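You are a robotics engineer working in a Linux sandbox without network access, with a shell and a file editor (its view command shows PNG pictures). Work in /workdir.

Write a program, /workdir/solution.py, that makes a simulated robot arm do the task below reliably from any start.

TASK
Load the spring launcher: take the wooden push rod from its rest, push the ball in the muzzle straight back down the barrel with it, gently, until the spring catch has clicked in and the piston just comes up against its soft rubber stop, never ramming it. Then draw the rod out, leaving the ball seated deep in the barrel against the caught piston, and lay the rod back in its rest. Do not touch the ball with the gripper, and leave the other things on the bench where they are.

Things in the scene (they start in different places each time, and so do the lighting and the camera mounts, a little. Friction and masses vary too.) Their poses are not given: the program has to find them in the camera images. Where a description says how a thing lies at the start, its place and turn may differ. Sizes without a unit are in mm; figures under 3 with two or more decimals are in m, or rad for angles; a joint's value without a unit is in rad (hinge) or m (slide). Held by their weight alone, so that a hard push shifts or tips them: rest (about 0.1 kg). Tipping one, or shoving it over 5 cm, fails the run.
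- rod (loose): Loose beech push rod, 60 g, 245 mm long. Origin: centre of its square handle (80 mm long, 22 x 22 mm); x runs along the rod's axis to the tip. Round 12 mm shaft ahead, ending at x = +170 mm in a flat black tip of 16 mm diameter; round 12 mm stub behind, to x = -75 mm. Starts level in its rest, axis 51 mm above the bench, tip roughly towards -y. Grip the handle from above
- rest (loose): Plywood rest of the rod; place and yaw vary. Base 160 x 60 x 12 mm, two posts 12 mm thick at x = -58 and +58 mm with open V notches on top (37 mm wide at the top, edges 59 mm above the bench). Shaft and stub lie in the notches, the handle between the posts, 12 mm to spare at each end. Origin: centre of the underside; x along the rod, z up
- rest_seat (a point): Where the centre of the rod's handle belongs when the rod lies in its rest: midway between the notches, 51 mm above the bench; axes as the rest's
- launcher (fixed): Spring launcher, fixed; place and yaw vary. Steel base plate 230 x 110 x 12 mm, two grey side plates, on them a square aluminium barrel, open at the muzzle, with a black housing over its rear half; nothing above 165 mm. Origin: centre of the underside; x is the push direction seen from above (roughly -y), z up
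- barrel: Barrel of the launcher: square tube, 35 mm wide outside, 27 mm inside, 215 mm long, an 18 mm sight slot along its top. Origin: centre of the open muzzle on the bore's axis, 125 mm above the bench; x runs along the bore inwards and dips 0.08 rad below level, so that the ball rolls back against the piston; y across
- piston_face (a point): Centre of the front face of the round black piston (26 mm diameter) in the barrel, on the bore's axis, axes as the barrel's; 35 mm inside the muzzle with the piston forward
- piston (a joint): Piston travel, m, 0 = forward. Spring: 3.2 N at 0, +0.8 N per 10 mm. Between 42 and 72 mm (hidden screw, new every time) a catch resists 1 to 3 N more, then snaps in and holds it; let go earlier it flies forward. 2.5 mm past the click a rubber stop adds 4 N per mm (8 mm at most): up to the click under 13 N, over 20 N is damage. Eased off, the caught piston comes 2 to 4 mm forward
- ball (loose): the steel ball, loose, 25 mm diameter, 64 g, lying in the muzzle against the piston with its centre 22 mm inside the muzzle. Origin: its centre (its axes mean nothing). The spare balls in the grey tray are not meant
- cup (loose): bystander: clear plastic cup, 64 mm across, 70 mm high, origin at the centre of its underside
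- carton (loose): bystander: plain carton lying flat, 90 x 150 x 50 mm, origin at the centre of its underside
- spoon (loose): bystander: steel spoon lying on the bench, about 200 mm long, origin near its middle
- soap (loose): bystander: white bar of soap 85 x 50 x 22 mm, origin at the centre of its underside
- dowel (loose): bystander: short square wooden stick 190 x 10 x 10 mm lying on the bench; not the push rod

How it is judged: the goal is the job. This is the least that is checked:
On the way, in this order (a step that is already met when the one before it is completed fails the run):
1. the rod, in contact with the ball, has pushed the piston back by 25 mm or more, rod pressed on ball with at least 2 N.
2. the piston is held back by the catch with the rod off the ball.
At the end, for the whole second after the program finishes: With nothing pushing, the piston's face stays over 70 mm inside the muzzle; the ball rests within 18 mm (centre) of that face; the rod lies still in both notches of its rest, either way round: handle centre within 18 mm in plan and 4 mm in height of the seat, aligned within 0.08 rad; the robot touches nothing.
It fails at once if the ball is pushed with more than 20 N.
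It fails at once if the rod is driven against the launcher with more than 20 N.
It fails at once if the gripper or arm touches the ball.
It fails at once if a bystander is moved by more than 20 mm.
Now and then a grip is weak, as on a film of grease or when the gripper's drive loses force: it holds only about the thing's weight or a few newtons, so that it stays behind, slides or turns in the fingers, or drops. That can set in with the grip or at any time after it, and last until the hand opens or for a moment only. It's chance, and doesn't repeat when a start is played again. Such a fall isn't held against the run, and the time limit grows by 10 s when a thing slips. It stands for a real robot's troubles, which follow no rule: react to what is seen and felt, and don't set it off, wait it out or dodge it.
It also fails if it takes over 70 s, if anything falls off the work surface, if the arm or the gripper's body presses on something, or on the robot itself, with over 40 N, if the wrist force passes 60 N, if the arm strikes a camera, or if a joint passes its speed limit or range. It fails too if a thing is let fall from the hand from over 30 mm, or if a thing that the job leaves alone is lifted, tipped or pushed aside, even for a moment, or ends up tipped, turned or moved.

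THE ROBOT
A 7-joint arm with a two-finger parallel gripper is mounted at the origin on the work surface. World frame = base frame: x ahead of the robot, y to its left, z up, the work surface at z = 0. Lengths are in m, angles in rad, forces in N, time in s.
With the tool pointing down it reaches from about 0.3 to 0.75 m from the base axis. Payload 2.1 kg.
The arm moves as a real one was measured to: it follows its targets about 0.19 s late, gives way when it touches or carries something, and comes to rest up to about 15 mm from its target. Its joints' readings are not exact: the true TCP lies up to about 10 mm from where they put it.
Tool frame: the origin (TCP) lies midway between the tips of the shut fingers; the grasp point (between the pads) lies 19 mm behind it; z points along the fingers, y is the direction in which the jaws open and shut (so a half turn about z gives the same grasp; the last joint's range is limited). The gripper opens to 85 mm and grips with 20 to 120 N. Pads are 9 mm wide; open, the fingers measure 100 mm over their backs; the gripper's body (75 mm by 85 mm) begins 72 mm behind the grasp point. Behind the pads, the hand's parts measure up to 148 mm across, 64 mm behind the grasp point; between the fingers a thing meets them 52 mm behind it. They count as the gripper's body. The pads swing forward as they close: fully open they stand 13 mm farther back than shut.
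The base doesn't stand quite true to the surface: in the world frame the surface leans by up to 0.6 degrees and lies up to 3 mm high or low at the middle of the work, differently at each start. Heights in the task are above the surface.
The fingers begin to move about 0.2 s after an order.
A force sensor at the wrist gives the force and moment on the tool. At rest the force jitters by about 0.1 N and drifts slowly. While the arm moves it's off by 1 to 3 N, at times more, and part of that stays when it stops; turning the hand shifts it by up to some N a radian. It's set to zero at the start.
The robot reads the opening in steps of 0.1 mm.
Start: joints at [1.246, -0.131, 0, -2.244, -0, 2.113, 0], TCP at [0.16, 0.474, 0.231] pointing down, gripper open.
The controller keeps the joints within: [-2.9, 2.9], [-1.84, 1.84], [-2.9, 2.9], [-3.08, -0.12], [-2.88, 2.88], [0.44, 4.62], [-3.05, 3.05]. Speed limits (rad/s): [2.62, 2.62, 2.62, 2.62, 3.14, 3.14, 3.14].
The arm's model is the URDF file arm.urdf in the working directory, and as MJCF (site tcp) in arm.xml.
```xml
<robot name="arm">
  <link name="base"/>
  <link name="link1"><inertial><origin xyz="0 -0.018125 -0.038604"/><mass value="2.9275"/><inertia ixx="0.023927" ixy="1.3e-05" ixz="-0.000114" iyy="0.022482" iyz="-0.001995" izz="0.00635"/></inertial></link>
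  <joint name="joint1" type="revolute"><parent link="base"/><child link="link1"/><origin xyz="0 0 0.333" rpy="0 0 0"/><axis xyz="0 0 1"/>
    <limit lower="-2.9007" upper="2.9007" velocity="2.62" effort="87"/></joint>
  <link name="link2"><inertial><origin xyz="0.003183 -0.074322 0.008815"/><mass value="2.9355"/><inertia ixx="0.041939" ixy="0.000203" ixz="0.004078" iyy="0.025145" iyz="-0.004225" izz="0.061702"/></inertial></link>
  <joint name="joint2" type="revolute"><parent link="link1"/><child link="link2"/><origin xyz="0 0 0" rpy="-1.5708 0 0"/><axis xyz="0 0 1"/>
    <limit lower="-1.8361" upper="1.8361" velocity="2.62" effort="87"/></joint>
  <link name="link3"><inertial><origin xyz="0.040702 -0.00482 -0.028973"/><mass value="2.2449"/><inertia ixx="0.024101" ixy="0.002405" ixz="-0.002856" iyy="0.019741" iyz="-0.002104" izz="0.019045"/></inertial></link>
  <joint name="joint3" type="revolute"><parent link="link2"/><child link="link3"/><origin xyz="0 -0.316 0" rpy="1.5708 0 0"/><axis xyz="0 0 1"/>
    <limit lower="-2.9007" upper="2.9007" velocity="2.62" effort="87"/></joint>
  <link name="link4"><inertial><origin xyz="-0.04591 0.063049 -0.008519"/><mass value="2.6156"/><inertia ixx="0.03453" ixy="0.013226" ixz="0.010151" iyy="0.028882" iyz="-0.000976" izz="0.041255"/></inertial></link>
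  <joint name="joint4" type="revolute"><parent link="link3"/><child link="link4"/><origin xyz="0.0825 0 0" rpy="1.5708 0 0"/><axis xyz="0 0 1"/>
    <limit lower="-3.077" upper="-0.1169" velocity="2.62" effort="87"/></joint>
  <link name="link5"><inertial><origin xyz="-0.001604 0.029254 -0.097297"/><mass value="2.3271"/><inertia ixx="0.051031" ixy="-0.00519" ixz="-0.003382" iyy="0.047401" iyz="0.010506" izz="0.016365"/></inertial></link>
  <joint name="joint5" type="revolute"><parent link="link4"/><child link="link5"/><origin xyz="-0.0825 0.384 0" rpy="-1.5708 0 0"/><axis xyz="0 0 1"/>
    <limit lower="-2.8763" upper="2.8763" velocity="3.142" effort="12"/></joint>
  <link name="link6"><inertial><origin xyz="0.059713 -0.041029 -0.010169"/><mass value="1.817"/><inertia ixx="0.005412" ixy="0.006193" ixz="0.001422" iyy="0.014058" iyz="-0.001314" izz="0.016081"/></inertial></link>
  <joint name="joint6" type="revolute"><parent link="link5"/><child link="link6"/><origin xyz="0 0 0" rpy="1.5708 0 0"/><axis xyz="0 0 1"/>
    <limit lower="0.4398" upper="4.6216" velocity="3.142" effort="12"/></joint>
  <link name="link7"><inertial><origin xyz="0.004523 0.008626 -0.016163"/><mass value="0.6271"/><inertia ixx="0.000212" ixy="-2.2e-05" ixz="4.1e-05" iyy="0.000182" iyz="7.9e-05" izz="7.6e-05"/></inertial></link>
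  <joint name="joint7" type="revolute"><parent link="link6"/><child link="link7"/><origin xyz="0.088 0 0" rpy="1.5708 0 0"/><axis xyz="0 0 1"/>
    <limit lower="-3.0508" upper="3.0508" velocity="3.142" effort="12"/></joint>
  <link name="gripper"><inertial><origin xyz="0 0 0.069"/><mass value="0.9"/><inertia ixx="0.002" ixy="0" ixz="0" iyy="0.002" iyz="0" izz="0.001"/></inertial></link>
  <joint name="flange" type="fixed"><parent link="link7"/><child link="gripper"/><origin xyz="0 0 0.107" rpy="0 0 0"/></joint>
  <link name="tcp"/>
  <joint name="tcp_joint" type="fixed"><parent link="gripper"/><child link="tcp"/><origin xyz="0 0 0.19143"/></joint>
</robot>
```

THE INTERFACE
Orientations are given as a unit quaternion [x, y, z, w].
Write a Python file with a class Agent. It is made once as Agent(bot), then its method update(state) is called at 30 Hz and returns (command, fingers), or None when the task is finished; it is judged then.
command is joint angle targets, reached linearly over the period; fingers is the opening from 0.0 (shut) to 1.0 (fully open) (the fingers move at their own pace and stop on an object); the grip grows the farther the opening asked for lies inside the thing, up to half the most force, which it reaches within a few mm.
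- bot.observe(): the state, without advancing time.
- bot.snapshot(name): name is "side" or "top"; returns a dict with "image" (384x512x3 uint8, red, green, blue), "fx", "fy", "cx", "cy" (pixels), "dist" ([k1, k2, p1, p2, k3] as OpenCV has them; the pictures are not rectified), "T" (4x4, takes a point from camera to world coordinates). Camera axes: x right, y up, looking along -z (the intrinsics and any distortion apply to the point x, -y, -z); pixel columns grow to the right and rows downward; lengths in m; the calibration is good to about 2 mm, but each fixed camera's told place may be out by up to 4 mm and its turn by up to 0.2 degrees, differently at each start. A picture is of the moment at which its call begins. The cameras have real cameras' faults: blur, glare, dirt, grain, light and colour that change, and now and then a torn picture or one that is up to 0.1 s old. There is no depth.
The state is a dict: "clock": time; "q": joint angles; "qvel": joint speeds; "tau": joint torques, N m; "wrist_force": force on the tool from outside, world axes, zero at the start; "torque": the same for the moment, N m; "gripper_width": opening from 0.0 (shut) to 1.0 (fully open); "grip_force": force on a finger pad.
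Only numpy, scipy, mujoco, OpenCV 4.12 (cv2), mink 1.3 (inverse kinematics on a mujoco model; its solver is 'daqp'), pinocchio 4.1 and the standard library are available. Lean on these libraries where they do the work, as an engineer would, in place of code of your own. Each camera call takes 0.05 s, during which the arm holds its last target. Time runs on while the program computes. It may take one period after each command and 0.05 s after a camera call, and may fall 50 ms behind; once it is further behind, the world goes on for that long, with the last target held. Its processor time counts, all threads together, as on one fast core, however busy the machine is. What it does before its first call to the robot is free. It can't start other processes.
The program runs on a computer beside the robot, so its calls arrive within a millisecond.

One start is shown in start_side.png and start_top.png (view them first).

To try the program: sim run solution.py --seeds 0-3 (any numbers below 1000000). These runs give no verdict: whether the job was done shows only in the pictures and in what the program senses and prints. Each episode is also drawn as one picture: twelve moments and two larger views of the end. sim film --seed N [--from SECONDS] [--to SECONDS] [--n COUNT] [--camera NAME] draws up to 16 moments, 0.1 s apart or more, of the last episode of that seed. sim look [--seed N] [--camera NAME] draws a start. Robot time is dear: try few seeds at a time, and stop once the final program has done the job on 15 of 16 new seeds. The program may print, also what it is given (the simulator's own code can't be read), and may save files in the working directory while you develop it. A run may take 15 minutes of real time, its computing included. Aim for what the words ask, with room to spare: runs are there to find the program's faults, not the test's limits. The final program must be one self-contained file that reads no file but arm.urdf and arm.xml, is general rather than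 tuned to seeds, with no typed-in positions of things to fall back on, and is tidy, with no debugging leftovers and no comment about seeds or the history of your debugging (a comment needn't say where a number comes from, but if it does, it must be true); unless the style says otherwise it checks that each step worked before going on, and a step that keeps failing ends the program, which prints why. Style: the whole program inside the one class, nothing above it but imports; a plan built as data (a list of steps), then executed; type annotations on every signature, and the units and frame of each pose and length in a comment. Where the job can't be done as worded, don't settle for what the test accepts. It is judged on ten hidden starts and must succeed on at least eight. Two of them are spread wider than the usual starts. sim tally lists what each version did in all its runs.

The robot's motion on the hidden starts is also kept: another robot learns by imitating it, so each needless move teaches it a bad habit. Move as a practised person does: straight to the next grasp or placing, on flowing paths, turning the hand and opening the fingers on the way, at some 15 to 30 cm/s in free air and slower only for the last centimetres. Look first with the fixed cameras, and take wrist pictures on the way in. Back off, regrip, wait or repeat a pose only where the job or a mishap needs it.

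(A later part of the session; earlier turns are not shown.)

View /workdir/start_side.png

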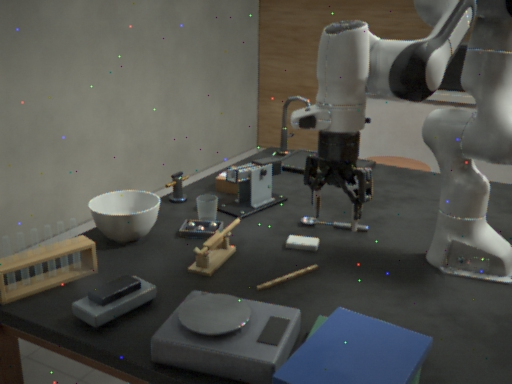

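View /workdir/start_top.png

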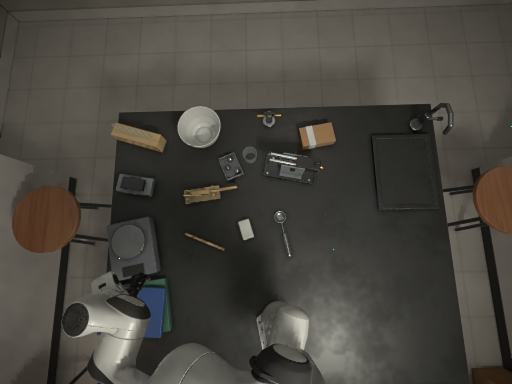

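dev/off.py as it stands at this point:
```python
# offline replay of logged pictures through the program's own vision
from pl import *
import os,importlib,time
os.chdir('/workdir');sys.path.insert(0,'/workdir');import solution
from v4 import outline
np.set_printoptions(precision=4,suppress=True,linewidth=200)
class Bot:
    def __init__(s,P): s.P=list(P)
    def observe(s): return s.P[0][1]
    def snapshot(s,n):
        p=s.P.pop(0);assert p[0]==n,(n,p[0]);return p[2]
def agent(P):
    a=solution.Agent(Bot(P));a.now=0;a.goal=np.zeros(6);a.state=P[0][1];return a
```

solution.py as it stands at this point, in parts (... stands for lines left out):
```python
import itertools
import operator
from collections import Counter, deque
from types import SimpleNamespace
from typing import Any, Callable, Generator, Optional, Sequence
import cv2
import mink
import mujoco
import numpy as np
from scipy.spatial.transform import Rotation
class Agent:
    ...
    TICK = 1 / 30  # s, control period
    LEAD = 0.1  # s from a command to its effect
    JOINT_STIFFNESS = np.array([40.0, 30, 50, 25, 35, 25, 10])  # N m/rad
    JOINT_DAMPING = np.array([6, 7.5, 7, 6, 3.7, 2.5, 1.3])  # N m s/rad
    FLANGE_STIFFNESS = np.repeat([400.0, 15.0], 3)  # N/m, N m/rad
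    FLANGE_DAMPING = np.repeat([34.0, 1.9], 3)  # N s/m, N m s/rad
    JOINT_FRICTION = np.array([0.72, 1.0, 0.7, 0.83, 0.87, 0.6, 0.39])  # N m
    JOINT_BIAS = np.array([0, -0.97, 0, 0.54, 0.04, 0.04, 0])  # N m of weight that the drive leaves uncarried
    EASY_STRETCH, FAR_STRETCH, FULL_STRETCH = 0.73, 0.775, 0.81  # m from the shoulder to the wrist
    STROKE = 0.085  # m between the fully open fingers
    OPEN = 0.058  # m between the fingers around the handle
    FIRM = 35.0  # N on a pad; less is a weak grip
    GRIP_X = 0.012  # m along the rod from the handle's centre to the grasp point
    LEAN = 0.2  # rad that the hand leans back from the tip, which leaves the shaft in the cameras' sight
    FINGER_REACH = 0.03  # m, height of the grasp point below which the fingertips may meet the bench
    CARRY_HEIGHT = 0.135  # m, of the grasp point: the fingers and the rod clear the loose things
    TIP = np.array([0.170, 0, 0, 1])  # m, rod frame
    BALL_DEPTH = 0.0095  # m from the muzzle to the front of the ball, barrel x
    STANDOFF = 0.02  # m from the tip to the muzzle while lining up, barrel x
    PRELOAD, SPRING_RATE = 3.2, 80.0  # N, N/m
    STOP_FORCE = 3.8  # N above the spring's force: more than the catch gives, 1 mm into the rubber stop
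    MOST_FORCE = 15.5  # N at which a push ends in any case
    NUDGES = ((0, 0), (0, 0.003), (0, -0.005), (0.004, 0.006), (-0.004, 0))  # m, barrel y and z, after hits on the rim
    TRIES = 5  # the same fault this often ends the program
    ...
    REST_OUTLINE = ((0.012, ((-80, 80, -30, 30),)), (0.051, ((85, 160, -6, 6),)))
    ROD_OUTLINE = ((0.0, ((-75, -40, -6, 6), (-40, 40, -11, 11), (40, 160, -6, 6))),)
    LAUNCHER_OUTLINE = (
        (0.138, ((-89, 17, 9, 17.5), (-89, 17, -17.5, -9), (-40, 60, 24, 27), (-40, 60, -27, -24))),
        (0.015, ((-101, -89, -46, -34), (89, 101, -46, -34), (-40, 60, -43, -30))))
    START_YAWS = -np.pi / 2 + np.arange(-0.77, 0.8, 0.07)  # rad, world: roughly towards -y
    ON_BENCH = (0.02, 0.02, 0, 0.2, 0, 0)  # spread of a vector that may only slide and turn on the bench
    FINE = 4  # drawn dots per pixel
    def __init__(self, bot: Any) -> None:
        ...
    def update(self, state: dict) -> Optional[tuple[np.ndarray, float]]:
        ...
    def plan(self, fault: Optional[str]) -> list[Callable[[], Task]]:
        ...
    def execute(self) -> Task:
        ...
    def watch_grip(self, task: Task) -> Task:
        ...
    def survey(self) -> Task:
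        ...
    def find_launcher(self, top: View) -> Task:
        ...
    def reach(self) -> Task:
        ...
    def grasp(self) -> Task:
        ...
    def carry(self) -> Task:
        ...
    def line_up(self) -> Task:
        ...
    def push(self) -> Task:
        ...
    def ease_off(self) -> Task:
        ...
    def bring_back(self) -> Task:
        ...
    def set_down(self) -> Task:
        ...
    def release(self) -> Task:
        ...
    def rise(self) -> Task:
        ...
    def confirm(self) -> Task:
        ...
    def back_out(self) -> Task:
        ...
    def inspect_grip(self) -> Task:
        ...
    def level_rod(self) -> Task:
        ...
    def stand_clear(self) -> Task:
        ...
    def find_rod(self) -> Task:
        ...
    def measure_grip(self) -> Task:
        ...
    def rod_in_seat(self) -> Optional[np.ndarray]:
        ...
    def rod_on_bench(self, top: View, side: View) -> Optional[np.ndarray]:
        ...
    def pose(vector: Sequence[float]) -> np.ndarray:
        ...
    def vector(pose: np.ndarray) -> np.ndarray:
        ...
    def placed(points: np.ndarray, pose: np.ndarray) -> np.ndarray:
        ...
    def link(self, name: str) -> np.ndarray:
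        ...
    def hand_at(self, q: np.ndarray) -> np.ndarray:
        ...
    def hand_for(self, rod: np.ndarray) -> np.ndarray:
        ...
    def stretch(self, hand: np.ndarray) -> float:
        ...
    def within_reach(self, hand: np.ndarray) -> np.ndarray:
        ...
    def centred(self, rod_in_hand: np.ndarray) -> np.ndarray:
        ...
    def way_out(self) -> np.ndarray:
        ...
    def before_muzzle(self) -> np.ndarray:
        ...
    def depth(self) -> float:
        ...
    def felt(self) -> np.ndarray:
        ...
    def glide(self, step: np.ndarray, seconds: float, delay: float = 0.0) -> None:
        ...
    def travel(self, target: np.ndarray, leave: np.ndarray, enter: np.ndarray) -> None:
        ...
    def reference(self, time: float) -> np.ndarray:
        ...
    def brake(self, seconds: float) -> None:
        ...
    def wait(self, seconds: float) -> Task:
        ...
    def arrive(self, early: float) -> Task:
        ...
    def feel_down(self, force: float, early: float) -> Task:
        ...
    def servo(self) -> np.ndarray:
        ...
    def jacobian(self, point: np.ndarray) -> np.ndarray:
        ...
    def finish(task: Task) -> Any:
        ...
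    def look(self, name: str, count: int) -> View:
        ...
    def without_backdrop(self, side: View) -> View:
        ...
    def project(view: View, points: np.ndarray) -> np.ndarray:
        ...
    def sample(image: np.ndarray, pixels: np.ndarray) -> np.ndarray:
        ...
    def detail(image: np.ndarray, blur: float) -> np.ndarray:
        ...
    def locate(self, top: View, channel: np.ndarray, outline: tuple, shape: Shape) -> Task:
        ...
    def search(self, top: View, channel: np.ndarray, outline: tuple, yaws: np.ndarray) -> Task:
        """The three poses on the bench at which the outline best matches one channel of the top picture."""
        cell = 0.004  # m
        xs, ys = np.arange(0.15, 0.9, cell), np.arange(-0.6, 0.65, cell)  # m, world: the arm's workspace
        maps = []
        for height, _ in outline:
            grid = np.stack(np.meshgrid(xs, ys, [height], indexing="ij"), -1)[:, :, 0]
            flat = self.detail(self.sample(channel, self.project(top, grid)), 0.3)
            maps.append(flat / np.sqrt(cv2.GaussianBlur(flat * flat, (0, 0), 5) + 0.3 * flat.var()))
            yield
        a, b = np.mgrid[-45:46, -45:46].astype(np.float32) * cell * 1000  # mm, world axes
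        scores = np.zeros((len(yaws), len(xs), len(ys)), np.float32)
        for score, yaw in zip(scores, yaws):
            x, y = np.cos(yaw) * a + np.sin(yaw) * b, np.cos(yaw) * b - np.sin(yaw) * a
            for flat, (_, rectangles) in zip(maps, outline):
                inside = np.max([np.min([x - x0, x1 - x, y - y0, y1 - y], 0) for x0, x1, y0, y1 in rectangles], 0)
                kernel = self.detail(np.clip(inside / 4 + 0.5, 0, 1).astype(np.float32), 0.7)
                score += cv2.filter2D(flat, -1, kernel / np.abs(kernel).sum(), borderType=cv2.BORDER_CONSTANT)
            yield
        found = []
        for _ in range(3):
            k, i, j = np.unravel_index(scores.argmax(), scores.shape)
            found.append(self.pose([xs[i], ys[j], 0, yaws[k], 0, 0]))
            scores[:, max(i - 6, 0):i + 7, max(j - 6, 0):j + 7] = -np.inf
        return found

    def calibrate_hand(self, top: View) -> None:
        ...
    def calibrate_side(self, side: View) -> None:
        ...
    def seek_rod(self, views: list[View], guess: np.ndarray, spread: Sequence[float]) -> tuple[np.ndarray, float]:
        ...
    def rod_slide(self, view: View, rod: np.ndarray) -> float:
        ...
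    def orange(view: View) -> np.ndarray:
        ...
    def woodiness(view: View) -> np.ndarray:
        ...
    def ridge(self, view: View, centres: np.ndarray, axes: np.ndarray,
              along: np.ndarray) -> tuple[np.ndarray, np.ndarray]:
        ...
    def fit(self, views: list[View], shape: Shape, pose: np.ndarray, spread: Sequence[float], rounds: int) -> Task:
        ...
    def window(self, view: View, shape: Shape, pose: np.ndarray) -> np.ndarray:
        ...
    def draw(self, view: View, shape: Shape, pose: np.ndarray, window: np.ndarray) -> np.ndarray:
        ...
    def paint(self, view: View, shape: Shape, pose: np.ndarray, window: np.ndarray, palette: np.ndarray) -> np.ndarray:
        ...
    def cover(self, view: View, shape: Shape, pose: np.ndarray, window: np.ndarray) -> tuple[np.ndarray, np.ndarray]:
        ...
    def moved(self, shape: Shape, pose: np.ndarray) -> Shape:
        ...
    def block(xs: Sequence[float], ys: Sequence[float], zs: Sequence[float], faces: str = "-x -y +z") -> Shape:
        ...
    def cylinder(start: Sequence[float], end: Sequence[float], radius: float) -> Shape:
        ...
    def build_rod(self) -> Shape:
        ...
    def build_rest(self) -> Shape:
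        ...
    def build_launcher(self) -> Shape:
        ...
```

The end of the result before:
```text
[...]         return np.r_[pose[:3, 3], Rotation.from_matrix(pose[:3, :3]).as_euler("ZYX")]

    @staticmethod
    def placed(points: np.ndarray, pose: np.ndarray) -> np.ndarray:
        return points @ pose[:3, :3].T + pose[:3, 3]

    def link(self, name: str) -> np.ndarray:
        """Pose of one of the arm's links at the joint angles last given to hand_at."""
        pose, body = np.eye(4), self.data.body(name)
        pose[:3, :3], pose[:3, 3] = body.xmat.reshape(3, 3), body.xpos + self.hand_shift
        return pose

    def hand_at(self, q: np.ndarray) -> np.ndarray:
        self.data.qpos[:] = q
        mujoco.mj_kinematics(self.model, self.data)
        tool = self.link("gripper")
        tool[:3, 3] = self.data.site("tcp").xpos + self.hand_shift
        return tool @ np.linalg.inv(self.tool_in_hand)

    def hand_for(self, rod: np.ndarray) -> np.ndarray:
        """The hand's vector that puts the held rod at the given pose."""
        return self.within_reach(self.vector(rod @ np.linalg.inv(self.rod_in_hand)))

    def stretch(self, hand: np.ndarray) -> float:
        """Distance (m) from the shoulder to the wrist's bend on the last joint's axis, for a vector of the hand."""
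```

```bash
cd /workdir; cat > dev/e11.py <<'E'
exec(open('dev/e1.py').read())
rep("found.append(self.pose([xs[i], ys[j], 0, yaws[k], 0, 0]))","found.append((self.pose([xs[i], ys[j], 0, yaws[k], 0, 0]), scores[k, i, j] / len(maps)))")
save()
E
python dev/e11.py; cd dev; cat > t6.py <<'E'
from off import *
np.set_printoptions(precision=2)
S=[[('top',{'q':np.array([1.246,-.1312,0,-2.2443,0,2.1125,0])},c) for c in load(i)['top'][:3]] for i in range(16)]+[run(k)[1][:3] for k in (19,20,*range(22,37))]
def share(a,v,sh,p):
    l,t,r,b=w=a.window(v,sh,p);near,cover=a.cover(v,sh,p,w)
    g=a.detail(v.image.mean(2),.6);g=(g/np.sqrt(cv2.GaussianBlur(g*g,(0,0),3)+4))[t:b,l:r].ravel()*near
    o=cover.T@g;return o@np.linalg.solve(cover.T@cover+.02*np.eye(len(sh)),o)/(g@g)
for P in S:
    a=agent(P);top=a.look('top',3);o=[]
    for ch,ol,sh in((a.orange(top),a.REST_OUTLINE,a.rest_shape+a.moved(a.rod_shape,a.seat_in_rest)),(top.image.mean(2),a.LAUNCHER_OUTLINE,a.launcher_shape)):
        C=a.finish(a.search(top,ch,ol,a.START_YAWS));R=[a.finish(a.fit([top],sh,g,a.ON_BENCH,5))[0] for g,s in C]
        o+=[np.array([s for g,s in C]),np.array([share(a,top,sh,p) for p in R]),'|']
    print(*o)
E
OMP_NUM_THREADS=1 python t6.py
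```

```text
[1.09 0.74 0.64] [0.78 0.48 0.5 ] | [1.   0.58 0.54] [0.77 0.41 0.32] |
[0.99 0.63 0.63] [0.74 0.49 0.42] | [0.82 0.5  0.5 ] [0.74 0.25 0.23] |
[0.96 0.7  0.66] [0.71 0.47 0.46] | [0.96 0.55 0.54] [0.7  0.39 0.3 ] |
[1.11 0.71 0.69] [0.75 0.44 0.45] | [0.87 0.54 0.53] [0.66 0.42 0.5 ] |
[1.07 0.73 0.72] [0.76 0.45 0.49] | [0.92 0.52 0.49] [0.71 0.34 0.22] |
[1.14 0.78 0.78] [0.76 0.43 0.49] | [1.   0.52 0.51] [0.75 0.29 0.29] |
[1.02 0.71 0.65] [0.76 0.43 0.29] | [0.89 0.6  0.52] [0.66 0.38 0.2 ] |
[1.12 0.73 0.69] [0.7  0.4  0.41] | [0.95 0.56 0.53] [0.68 0.32 0.33] |
[0.93 0.64 0.61] [0.67 0.42 0.59] | [1.03 0.54 0.53] [0.74 0.37 0.33] |
[0.82 0.61 0.59] [0.82 0.42 0.42] | [1.03 0.54 0.52] [0.74 0.34 0.24] |
[1.03 0.65 0.63] [0.72 0.44 0.35] | [0.92 0.54 0.51] [0.71 0.21 0.32] |
[1.03 0.73 0.67] [0.72 0.48 0.32] | [0.9  0.45 0.44] [0.73 0.42 0.32] |
[1.01 0.67 0.62] [0.66 0.36 0.53] | [0.82 0.5  0.49] [0.63 0.33 0.26] |
[1.07 0.73 0.68] [0.76 0.46 0.53] | [0.92 0.56 0.55] [0.73 0.3  0.35] |
[1.04 0.69 0.62] [0.68 0.41 0.37] | [0.7  0.5  0.48] [0.63 0.31 0.43] |
[1.02 0.71 0.62] [0.74 0.48 0.46] | [0.66 0.52 0.5 ] [0.52 0.27 0.24] |
[1.03 0.72 0.66] [0.66 0.4  0.45] | [0.91 0.55 0.55] [0.71 0.37 0.45] |
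[1.06 0.66 0.64] [0.78 0.49 0.57] | [0.99 0.55 0.52] [0.78 0.37 0.39] |
[1.05 0.75 0.65] [0.65 0.42 0.35] | [0.82 0.52 0.5 ] [0.66 0.32 0.41] |
[1.03 0.67 0.64] [0.76 0.46 0.28] | [0.89 0.58 0.49] [0.68 0.34 0.25] |
[0.91 0.61 0.58] [0.78 0.33 0.63] | [0.83 0.51 0.51] [0.62 0.28 0.25] |
[1.02 0.67 0.64] [0.83 0.5  0.7 ] | [0.87 0.51 0.47] [0.69 0.45 0.48] |
[0.92 0.65 0.6 ] [0.71 0.42 0.52] | [0.75 0.44 0.43] [0.61 0.33 0.36] |
[1.08 0.7  0.68] [0.75 0.42 0.47] | [0.93 0.53 0.52] [0.72 0.34 0.37] |
[1.13 0.69 0.66] [0.77 0.43 0.51] | [0.99 0.55 0.54] [0.68 0.33 0.32] |
[1.04 0.7  0.63] [0.71 0.43 0.33] | [0.82 0.45 0.45] [0.64 0.27 0.25] |
[1.09 0.68 0.66] [0.74 0.48 0.42] | [0.92 0.5  0.5 ] [0.75 0.34 0.33] |
[1.06 0.7  0.67] [0.77 0.51 0.39] | [0.86 0.54 0.47] [0.69 0.36 0.26] |
[1.08 0.71 0.68] [0.65 0.38 0.45] | [0.85 0.52 0.49] [0.61 0.32 0.39] |
[1.08 0.71 0.68] [0.65 0.38 0.45] | [0.85 0.52 0.49] [0.61 0.32 0.39] |
[1.   0.69 0.6 ] [0.67 0.46 0.38] | [0.88 0.48 0.47] [0.7  0.33 0.35] |
[1.04 0.65 0.65] [0.79 0.44 0.52] | [0.95 0.55 0.55] [0.73 0.4  0.3 ] |
[1.02 0.68 0.62] [0.7  0.4  0.41] | [0.78 0.47 0.46] [0.65 0.38 0.42] |
```

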